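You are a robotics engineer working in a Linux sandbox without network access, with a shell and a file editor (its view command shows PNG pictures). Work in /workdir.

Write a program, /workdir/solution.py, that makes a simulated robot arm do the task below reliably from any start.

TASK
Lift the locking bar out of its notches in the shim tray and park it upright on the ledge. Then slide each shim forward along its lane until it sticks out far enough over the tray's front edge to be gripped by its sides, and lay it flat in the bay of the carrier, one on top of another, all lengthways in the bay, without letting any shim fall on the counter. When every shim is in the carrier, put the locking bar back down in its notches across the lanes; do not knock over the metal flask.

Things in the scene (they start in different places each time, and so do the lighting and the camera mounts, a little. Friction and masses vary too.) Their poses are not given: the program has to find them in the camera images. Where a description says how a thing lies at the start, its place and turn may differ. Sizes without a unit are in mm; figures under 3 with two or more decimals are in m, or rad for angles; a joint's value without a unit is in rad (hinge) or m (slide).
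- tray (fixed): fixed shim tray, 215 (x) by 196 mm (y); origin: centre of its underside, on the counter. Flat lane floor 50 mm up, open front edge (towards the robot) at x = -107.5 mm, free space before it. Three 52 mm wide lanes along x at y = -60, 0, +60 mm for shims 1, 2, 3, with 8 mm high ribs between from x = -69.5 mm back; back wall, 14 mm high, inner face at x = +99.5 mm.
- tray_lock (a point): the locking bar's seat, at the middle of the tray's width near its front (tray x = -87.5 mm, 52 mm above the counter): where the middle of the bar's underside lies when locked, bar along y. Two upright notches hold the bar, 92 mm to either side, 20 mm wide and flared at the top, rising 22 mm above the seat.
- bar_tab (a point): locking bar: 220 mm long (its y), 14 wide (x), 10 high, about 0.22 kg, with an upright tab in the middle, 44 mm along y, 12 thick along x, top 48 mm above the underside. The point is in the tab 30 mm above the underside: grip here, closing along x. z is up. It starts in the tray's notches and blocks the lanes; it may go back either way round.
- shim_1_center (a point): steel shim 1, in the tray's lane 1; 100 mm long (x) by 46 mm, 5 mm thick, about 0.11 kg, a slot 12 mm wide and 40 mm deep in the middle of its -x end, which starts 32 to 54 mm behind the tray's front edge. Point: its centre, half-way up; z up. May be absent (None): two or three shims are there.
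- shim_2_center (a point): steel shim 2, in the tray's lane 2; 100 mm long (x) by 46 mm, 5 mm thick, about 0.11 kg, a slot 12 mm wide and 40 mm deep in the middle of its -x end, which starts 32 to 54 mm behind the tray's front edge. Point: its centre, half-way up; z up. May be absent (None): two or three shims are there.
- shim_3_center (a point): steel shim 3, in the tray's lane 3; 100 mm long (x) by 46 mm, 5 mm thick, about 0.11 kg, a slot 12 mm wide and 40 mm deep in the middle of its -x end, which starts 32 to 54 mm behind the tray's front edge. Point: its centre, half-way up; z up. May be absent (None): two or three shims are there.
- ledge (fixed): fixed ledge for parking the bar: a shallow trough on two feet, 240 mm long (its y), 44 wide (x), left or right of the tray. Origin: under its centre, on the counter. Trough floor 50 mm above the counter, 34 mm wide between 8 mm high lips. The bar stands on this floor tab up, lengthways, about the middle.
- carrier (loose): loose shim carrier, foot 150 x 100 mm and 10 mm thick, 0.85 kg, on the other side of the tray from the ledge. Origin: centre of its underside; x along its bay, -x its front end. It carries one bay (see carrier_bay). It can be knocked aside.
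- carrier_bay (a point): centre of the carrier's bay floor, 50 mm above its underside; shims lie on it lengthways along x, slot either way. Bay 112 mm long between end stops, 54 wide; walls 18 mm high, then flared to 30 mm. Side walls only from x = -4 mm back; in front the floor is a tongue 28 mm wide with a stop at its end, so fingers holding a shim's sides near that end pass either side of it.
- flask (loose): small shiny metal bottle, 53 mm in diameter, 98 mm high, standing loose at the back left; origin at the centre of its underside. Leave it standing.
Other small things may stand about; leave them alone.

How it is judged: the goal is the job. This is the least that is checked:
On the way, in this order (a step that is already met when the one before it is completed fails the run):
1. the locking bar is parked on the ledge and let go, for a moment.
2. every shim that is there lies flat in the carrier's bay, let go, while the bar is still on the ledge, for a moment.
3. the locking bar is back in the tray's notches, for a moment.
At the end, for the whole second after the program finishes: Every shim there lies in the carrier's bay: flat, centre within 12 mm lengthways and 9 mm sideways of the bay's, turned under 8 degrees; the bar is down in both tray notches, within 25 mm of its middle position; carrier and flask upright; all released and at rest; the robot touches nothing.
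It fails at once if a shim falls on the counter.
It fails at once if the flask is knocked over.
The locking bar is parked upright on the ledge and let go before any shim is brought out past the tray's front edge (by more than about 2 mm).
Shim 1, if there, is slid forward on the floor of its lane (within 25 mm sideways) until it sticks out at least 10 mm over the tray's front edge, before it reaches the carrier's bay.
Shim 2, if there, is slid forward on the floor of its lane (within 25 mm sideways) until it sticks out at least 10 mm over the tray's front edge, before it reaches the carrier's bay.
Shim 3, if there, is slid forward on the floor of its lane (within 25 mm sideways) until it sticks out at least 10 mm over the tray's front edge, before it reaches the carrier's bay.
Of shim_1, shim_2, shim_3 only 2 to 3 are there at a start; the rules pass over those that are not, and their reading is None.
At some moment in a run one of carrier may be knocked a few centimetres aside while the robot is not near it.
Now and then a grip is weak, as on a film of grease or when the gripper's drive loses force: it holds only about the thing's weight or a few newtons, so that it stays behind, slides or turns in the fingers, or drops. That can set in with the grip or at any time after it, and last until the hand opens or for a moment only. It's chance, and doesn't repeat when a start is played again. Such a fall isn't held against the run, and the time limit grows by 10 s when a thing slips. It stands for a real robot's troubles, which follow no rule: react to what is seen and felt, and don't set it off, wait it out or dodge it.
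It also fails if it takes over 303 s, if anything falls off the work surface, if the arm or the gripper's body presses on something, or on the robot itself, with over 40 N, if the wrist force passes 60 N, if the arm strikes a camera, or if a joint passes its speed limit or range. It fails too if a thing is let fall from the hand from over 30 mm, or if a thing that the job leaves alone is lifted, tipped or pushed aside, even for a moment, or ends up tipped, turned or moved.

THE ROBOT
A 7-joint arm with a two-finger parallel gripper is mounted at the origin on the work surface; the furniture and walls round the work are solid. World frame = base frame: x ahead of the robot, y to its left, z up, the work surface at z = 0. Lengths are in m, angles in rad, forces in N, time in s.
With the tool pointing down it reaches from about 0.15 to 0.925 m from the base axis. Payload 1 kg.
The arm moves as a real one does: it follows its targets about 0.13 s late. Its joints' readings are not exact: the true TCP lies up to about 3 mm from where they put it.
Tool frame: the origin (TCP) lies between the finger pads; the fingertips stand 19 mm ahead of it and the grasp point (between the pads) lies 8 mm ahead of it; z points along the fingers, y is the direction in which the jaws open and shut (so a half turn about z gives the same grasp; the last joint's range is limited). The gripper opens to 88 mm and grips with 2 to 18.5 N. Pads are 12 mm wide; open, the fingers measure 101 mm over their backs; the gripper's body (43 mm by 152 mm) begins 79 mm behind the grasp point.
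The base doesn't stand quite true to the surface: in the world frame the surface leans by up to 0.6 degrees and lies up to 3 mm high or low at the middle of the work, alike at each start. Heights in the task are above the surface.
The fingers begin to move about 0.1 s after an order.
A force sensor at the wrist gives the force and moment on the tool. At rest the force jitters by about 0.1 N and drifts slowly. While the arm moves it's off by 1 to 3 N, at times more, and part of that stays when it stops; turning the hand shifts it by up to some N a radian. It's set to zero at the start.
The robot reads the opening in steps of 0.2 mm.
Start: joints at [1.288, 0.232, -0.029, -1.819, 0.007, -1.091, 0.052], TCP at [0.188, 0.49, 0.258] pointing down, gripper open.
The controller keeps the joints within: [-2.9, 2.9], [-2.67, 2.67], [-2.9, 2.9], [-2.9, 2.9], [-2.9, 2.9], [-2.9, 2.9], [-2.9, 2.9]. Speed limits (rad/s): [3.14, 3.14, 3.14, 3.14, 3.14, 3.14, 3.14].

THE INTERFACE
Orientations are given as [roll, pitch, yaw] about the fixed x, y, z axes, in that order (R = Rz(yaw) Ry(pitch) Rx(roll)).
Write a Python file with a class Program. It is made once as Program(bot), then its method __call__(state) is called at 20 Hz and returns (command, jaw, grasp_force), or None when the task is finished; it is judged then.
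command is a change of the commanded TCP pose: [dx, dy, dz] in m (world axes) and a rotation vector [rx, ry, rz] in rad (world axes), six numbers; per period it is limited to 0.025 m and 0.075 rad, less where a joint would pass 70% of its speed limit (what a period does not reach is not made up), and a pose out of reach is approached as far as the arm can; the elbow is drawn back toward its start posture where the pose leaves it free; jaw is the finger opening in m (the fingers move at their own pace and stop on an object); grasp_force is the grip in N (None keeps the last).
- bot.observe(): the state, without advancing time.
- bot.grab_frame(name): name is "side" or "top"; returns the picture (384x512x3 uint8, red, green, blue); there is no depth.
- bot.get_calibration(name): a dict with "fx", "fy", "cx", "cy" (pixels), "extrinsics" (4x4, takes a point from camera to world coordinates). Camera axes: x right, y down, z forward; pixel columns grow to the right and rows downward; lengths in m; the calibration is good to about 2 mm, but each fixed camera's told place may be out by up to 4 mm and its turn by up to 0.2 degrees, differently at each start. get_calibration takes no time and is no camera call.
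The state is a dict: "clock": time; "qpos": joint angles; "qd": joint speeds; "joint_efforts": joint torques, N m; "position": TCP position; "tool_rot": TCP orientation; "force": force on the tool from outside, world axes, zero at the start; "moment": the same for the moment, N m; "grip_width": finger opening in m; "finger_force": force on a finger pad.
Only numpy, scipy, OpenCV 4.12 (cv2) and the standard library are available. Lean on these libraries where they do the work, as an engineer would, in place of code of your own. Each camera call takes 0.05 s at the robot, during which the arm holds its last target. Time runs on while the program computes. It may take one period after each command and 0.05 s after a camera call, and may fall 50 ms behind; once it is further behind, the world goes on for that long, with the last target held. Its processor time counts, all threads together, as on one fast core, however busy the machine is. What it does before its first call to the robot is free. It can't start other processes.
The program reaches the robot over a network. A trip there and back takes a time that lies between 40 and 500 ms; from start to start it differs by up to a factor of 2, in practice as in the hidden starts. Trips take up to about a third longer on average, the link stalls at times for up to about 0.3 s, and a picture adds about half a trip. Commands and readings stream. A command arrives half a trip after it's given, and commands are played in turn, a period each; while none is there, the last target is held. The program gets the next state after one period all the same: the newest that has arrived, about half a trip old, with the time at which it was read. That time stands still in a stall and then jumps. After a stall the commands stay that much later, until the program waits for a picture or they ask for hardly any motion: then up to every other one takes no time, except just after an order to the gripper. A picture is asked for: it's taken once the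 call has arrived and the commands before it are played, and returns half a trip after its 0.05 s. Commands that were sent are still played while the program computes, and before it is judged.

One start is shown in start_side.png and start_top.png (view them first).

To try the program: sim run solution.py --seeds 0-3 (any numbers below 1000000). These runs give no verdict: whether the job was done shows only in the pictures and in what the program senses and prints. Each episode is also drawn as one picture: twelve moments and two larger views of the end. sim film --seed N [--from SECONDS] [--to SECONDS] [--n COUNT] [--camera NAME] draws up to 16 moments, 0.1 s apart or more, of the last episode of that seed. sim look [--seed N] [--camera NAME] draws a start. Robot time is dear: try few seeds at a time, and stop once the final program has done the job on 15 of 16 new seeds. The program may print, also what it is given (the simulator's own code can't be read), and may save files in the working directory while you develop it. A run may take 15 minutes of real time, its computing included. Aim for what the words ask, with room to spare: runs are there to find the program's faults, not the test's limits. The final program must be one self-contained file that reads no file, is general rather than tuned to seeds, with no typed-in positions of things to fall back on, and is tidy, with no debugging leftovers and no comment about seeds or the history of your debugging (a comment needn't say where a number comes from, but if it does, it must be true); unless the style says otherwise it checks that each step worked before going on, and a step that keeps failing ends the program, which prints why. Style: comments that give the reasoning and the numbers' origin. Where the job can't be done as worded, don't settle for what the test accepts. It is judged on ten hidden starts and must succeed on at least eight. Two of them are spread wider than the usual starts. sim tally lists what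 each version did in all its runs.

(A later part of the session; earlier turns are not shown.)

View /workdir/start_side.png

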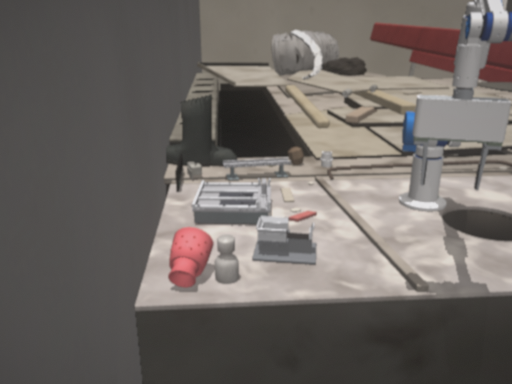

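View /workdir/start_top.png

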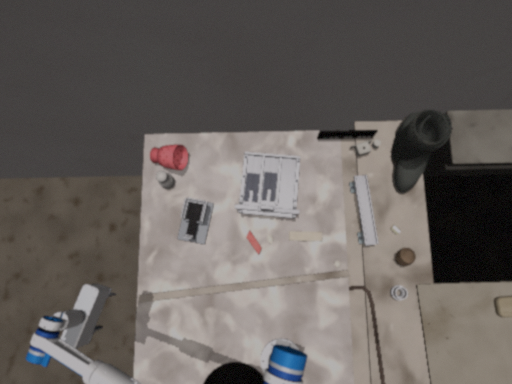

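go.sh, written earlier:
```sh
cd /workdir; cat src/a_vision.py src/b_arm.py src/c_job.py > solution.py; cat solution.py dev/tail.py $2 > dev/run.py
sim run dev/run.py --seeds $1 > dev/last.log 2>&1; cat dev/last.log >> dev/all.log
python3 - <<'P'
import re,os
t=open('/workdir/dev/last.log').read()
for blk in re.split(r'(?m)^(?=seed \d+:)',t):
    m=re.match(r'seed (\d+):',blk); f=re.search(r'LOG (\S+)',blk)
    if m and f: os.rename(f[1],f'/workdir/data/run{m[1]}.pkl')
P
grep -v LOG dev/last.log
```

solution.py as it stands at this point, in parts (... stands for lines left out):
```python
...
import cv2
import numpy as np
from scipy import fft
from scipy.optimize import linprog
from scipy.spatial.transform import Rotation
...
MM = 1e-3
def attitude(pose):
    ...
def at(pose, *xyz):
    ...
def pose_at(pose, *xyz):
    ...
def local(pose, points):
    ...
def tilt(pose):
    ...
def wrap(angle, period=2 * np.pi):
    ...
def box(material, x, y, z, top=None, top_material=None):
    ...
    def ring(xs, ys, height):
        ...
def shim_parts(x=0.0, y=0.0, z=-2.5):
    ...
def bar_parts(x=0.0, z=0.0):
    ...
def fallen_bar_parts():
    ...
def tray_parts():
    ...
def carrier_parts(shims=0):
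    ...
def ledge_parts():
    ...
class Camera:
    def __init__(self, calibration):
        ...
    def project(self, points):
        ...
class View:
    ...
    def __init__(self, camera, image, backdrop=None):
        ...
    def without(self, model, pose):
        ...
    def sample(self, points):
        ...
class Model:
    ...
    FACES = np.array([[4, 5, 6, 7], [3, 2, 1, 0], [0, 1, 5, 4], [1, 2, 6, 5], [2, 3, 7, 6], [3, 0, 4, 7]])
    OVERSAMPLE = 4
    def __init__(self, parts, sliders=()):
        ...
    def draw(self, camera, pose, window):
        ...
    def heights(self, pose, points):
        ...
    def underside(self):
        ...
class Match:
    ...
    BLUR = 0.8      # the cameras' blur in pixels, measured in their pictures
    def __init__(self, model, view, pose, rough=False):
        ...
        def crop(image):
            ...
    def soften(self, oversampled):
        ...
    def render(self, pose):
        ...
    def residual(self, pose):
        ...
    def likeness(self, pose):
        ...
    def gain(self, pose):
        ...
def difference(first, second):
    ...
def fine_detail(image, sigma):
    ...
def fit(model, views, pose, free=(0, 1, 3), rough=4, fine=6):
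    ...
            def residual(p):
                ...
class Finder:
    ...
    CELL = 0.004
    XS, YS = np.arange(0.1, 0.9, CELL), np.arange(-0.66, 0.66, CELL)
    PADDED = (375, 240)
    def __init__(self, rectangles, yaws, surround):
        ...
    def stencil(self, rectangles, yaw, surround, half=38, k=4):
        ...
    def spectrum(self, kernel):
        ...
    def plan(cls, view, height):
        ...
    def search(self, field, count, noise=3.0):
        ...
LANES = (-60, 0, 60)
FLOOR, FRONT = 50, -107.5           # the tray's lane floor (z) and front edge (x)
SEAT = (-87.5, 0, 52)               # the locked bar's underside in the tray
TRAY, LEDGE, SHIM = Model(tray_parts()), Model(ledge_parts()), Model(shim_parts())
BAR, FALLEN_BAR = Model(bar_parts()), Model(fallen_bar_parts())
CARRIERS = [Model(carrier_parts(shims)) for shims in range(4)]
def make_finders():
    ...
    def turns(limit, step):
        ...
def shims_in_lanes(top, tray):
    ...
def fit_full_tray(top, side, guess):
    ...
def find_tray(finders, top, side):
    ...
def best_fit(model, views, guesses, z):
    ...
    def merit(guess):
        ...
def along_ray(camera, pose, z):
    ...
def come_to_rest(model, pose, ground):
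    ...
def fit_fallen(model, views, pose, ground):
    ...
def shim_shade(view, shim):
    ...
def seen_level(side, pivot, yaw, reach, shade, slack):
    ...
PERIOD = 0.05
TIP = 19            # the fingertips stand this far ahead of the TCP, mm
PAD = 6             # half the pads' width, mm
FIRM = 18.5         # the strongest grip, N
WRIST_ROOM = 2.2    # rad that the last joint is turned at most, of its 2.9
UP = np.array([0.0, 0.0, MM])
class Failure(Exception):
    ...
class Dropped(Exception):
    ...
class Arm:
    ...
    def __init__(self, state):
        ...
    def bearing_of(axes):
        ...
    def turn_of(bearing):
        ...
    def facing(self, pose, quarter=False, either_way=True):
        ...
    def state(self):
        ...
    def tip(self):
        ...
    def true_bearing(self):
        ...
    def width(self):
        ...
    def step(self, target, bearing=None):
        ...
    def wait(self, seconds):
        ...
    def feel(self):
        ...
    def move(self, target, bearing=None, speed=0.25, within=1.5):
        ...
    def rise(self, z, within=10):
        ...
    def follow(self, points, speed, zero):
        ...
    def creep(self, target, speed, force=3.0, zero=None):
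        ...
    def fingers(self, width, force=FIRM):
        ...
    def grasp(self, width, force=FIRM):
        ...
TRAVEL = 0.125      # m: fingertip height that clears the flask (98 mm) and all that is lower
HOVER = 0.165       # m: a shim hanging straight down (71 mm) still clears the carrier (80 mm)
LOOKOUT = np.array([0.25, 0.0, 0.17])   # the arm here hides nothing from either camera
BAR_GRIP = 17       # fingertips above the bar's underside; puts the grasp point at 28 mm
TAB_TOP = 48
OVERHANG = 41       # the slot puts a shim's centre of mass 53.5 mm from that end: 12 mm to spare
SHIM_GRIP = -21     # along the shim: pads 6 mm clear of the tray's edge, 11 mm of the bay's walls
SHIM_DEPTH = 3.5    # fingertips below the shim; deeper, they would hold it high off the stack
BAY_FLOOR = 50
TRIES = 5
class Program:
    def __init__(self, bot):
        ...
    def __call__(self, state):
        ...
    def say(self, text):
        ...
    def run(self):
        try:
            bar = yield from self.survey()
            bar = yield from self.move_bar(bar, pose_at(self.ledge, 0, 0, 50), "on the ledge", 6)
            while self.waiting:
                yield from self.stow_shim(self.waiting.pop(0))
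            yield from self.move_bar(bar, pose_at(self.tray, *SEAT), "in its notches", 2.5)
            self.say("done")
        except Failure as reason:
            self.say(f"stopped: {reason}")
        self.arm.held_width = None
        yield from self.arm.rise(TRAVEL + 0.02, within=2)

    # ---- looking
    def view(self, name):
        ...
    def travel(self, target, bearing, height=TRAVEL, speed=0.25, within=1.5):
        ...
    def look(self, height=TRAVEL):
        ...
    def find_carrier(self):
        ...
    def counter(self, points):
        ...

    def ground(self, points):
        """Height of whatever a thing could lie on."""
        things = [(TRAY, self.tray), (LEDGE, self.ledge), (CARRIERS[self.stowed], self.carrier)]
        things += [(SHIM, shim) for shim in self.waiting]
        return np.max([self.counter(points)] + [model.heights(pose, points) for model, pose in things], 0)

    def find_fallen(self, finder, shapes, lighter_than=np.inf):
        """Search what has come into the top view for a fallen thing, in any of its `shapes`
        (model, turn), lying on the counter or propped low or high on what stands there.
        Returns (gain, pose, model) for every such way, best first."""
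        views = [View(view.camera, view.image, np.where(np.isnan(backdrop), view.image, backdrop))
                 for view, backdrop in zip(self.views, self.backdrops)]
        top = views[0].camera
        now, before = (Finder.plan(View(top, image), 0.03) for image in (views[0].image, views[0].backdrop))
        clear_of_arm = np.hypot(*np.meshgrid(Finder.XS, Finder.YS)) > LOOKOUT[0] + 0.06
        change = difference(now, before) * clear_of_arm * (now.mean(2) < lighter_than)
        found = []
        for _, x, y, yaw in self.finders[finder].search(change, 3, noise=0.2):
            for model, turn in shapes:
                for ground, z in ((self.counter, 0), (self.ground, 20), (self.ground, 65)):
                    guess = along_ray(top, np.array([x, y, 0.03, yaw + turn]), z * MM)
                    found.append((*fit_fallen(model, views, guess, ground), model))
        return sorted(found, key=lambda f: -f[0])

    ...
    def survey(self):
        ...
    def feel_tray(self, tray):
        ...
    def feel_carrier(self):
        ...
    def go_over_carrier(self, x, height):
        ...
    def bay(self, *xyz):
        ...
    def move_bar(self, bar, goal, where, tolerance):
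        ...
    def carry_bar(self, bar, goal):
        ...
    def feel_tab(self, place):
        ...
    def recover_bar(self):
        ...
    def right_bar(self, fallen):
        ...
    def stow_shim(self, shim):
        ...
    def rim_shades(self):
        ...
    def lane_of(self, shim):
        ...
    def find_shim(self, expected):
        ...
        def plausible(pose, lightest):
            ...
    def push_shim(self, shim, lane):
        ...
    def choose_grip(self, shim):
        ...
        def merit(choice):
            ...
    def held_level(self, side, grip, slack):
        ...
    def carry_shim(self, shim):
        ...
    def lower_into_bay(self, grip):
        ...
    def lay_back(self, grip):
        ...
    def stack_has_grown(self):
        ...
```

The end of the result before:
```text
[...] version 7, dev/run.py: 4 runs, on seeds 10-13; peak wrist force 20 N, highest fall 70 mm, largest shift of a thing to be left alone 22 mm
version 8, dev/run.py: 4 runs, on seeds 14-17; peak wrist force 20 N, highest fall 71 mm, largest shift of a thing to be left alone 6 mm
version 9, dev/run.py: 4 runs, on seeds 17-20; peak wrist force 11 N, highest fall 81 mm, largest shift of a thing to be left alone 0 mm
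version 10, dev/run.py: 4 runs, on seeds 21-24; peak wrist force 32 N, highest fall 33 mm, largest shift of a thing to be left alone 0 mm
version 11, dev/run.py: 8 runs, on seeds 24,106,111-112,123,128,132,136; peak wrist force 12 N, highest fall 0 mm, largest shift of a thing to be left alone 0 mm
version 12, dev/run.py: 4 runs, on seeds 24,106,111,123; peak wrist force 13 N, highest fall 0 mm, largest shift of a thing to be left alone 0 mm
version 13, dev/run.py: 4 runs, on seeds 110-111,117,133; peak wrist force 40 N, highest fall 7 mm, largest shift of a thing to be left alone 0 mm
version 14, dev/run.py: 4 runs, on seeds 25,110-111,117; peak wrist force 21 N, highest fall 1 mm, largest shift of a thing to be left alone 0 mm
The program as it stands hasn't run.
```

```bash
cd /workdir && python3 - <<'E'
p='src/c_job.py'; s=open(p).read()
s=s.replace("lighter_than","darker_than")
s=s.replace("""        except Failure as reason:
            self.say(f"stopped: {reason}")
        self.arm.held_width = None
        yield from self.arm.rise(TRAVEL + 0.02, within=2)
""","""        except Failure as reason:
            self.say(f"stopped: {reason}")
        self.arm.held_width = None
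        yield from self.arm.rise(TRAVEL + 0.02, within=None)
        yield from self.arm.wait(1.0)       # the lagging arm comes to rest, clear of everything
""")
open(p,'w').write(s)
E
cat src/*.py > solution.py; time sim run solution.py --seeds 200-203
```

```text
seed 200: ran (160.62 s, 6.62 s of it while the program computed)
  peaks (forces smoothed over 0.04 s; joint_speed as a share of its limit): {'wrist_N': 10.32, 'joint_speed': 0.52}
  printed:
     17.9 s: found the tray with 3 shims, the carrier and the ledge
     49.2 s: the bar is on the ledge
     78.0 s: 1 in the bay
    107.6 s: 2 in the bay
    136.6 s: 3 in the bay
    157.9 s: the bar is in its notches
    157.9 s: done
seed 201: ran (130.06 s, 5.93 s of it while the program computed)
  peaks (forces smoothed over 0.04 s; joint_speed as a share of its limit): {'wrist_N': 10.75, 'joint_speed': 0.48}
  printed:
     18.2 s: found the tray with 2 shims, the carrier and the ledge
     48.7 s: the bar is on the ledge
     57.5 s: the carrier has been moved
     76.5 s: 1 in the bay
    105.4 s: 2 in the bay
    127.3 s: the bar is in its notches
    127.3 s: done
seed 202: ran (166.9 s, 6.73 s of it while the program computed)
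  peaks (forces smoothed over 0.04 s; joint_speed as a share of its limit): {'wrist_N': 11.65, 'joint_speed': 0.52}
  printed:
     18.2 s: found the tray with 3 shims, the carrier and the ledge
     24.3 s: the carrier has been moved
     54.5 s: the bar is on the ledge
     83.1 s: 1 in the bay
    113.6 s: 2 in the bay
    142.9 s: 3 in the bay
    164.2 s: the bar is in its notches
    164.2 s: done
seed 203: ran (138.17 s, 9.7 s of it while the program computed)
  peaks (forces smoothed over 0.04 s; joint_speed as a share of its limit): {'wrist_N': 9.42, 'joint_speed': 0.53}
  printed:
     21.6 s: found the tray with 2 shims, the carrier and the ledge
     28.0 s: the carrier has been moved
     58.6 s: the bar is on the ledge
    135.8 s: stopped: a shim could not be put in the bay
seed 200 drawn, picture: /workdir/pics/film_111_200.png
seed 201 drawn, picture: /workdir/pics/film_111_201.png
seed 202 drawn, picture: /workdir/pics/film_111_202.png
seed 203 drawn, picture: /workdir/pics/film_111_203.png
4 run

real	3m38.021s
user	0m0.048s
sys	0m0.028s
```

View /workdir/pics/film_111_203.png

```bash
cd /workdir && cat dev/tail.py dev/go.sh dev/v.py dev/pl.py
```

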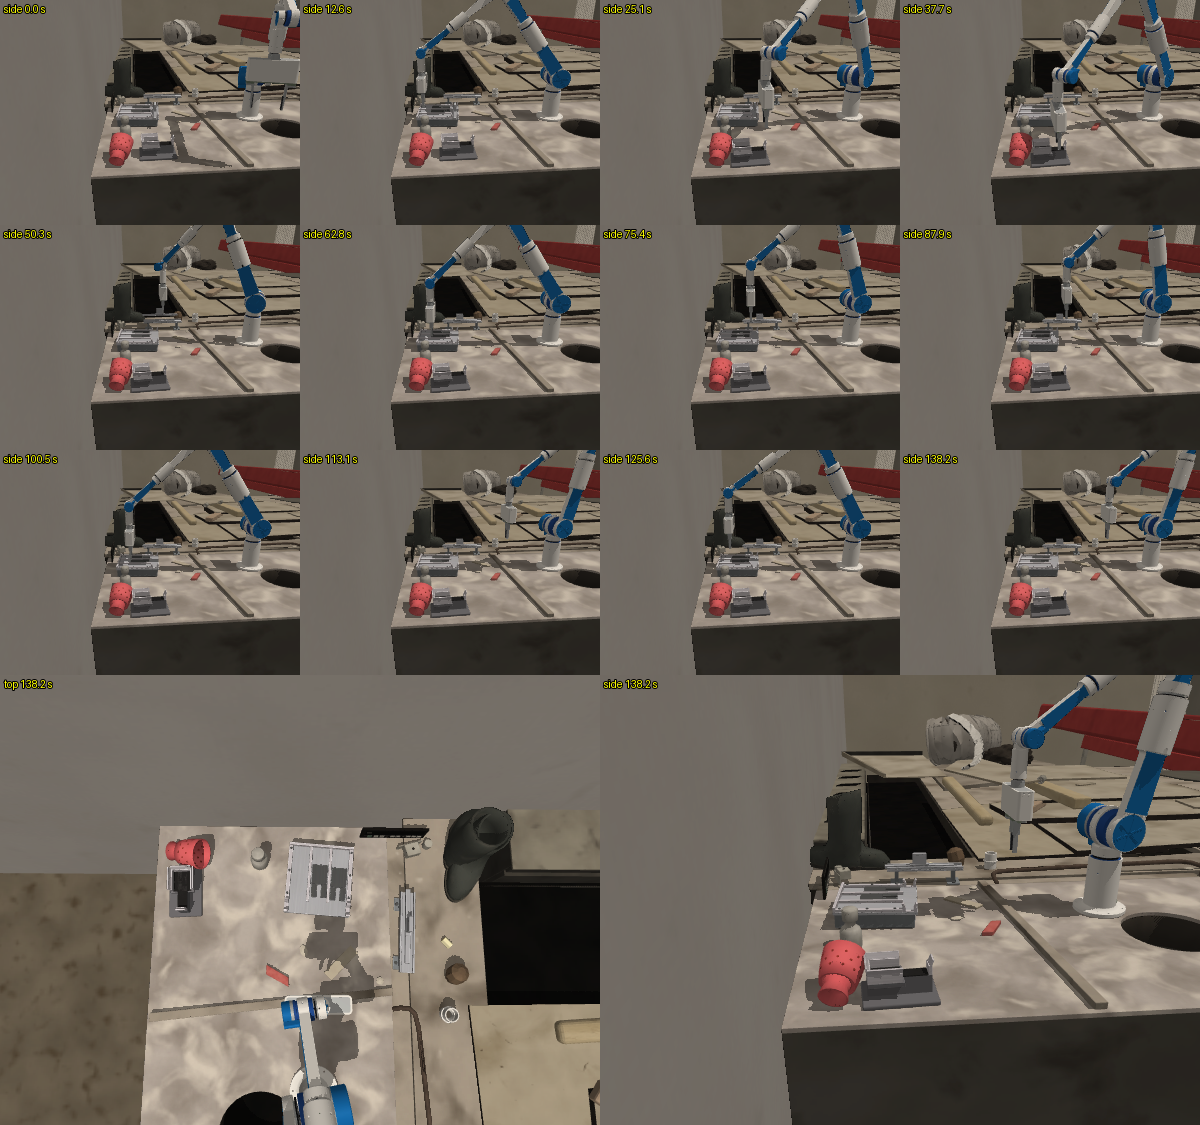

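```text

import pickle, os, time, traceback
np.set_printoptions(suppress=True, precision=1, linewidth=200)
F = lambda p: np.round(np.array(p[:4]) * [1e3, 1e3, 1e3, 57.3], 1)
_P = Program
class Program(_P):
    def __init__(s, bot):
        s.log, s.pics, s.tag, s.ff = [], [], '', []
        _P.__init__(s, bot)
    def view(s, name):
        v = _P.view(s, name)
        s.pics.append((s.arm.state['clock'], name, v.image.astype(np.uint8), v.camera.eye.copy(), s.arm.tip, s.arm.state['tool_rot']))
        return v
    def held_level(s, *a):
        r = _P.held_level(s, *a)
        if not r: s.say('  not level')
        return r
    def find_fallen(s, *a):
        s.ff.append(dict(args=a[0], t=s.arm.state['clock'], views=[(v.camera.eye.copy(), v.image.astype(np.uint8)) for v in s.views], back=[b.astype(np.float16) for b in s.backdrops], v={k: getattr(s, k) for k in ('tray', 'ledge', 'carrier', 'stowed', 'shades')}, waiting=list(s.waiting)))
        r = _P.find_fallen(s, *a)
        for g, p, m in r[:3]: s.say('    cand %d %s %s %s' % (g, p[:3] * 1e3, np.degrees(p[3:]), 'side' if m is FALLEN_BAR else ''))
        return r
    def choose_grip(s, shim):
        r = _P.choose_grip(s, shim); s.say('  grip %s %d' % (np.degrees(r[0][3:]), r[1])); return r
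    def feel_carrier(s):
        r = yield from _P.feel_carrier(s); s.say('  bay error %s %s' % (r, s.bay_error * 1e3)); return r
    def feel_tab(s, place):
        r = yield from _P.feel_tab(s, place); s.say('  tab %s' % (r if r is None else round(r, 1))); return r
    def find_shim(s, expected):
        r = _P.find_shim(s, expected)
        s.say('  shim ' + ('None' if r is None else 'tray %s carrier %s ang %s' % (local(s.tray, r), local(s.carrier, r), np.degrees(r[3:]))))
        return r
    def recover_bar(s):
        r = yield from _P.recover_bar(s); s.say('  bar %s %s' % (r[:3] * 1e3, np.degrees(r[3:]))); return r
    def lower_into_bay(s, g):
        r = yield from _P.lower_into_bay(s, g); s.say('  seat %s' % (local(s.carrier, s.arm.tip) - [0, 0, 50 + 5 * s.stowed])); return r
    def __call__(s, st):
        try: r = _P.__call__(s, st)
        except Exception: print(traceback.format_exc()); r = None
        s.log.append((s.tag, s.arm.target.copy(), s.arm.jaw, st))
        if r is None or st['clock'] > 300 or np.abs(st['force']).max() > 48:
            f = '/workdir/data/r%d_%d.pkl' % (time.time() * 1000, os.getpid())
            pickle.dump(dict(ff=s.ff, log=s.log, pics=s.pics, cal={n: s.bot.get_calibration(n) for n in ('top', 'side')}, vars={k: v for k, v in s.__dict__.items() if isinstance(v, (np.ndarray, int, float))}), open(f, 'wb')); print('LOG', f)
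            return None
        return r
cd /workdir; cat src/a_vision.py src/b_arm.py src/c_job.py > solution.py; cat solution.py dev/tail.py $2 > dev/run.py
sim run dev/run.py --seeds $1 > dev/last.log 2>&1; cat dev/last.log >> dev/all.log
python3 - <<'P'
import re,os
t=open('/workdir/dev/last.log').read()
for blk in re.split(r'(?m)^(?=seed \d+:)',t):
    m=re.match(r'seed (\d+):',blk); f=re.search(r'LOG (\S+)',blk)
    if m and f: os.rename(f[1],f'/workdir/data/run{m[1]}.pkl')
P
grep -v LOG dev/last.log
import sys,pickle,cv2,numpy as np
# v.py seed:time:cam ...
ims=[]
for a in sys.argv[1:]:
    s,t,n=a.split(':'); d=pickle.load(open(f'data/run{s}.pkl','rb'))
    c,_,I,*_=min([p for p in d['pics'] if p[1][0]==n[0]],key=lambda p:abs(p[0]-float(t)))
    a=I[130:330,130:390] if n[0]=='t' else I[120:320,150:410]
    a=cv2.resize(a,None,fx=2.4,fy=2.4,interpolation=cv2.INTER_CUBIC)[...,::-1].copy(); cv2.putText(a,'%s %.1f'%(s,c),(5,20),0,.7,(0,255,255),2); ims.append(a)
while len(ims)%3: ims.append(ims[0]*0)
cv2.imwrite('pics/im.png',np.vstack([np.hstack(ims[i:i+3]) for i in range(0,len(ims),3)]))
import sys,pickle,cv2,numpy as np
from scipy.spatial.transform import Rotation
# usage: pl.py seed  -> traces and pictures
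d=pickle.load(open(f'data/run{sys.argv[1]}.pkl','rb')); L=d['log']
t0,t1=(float(sys.argv[2]),float(sys.argv[3])) if len(sys.argv)>3 else (0,L[-1][3]['clock'])
L=[l for l in L if t0<=l[3]['clock']<=t1]
t=np.array([l[3]['clock'] for l in L]); g=lambda k:np.array([l[3][k] for l in L])
R=Rotation.from_euler('xyz',g('tool_rot')); Mt=R.inv().apply(g('moment')); Ft=R.inv().apply(g('force'))
rows=[('z',g('position')[:,2]*1e3-19),('width',g('grip_width')*1e3),('ff',g('finger_force')),('Fz',np.clip(g('force')[:,2],-4,4)),('Ftx',Ft[:,0]),('Fty',Ft[:,1]),('Mtx',Mt[:,0]),('Mty',Mt[:,1]),('Mty-.18Fx',Mt[:,1]-.18*Ft[:,0]),('yaw',g('tool_rot')[:,2])]
W,H=1900,130; im=np.full((H*len(rows),W,3),255,np.uint8); X=(t-t0)/(t1-t0)*(W-10)
for i,(n,v) in enumerate(rows):
    lo,hi=v.min(),v.max()+1e-9
    for s in np.arange(np.ceil(t0),t1,5 if t1-t0>40 else 1):
        x=int((s-t0)/(t1-t0)*(W-10)); cv2.line(im,(x,i*H),(x,i*H+H),(225,)*3)
        if i==0: cv2.putText(im,'%d'%s,(x,30),0,.4,(0,0,200))
    cv2.polylines(im,[np.c_[X,i*H+H-5-(v-lo)/(hi-lo)*(H-10)].astype(np.int32)],False,(0,0,0))
    cv2.putText(im,'%s %.3f..%.3f'%(n,lo,hi),(5,i*H+14),0,.5,(200,0,0)); cv2.line(im,(0,i*H),(W,i*H),(0,150,0))
cv2.imwrite('pics/tr.png',im)
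ims=[]
for c,n,I,*_ in d['pics']:
    if t0<=c<=t1:
        a=I[125:305,140:380] if n=='top' else I[110:290,150:390]
        a=cv2.resize(a,None,fx=2,fy=2,interpolation=cv2.INTER_CUBIC)[...,::-1].copy(); cv2.putText(a,'%.1f'%c,(5,20),0,.7,(0,255,255),2); ims.append(a)
ims=ims[:20]
while len(ims)%4: ims.append(ims[0]*0)
if ims: cv2.imwrite('pics/im.png',np.vstack([np.hstack(ims[i:i+4]) for i in range(0,len(ims),4)]))
```

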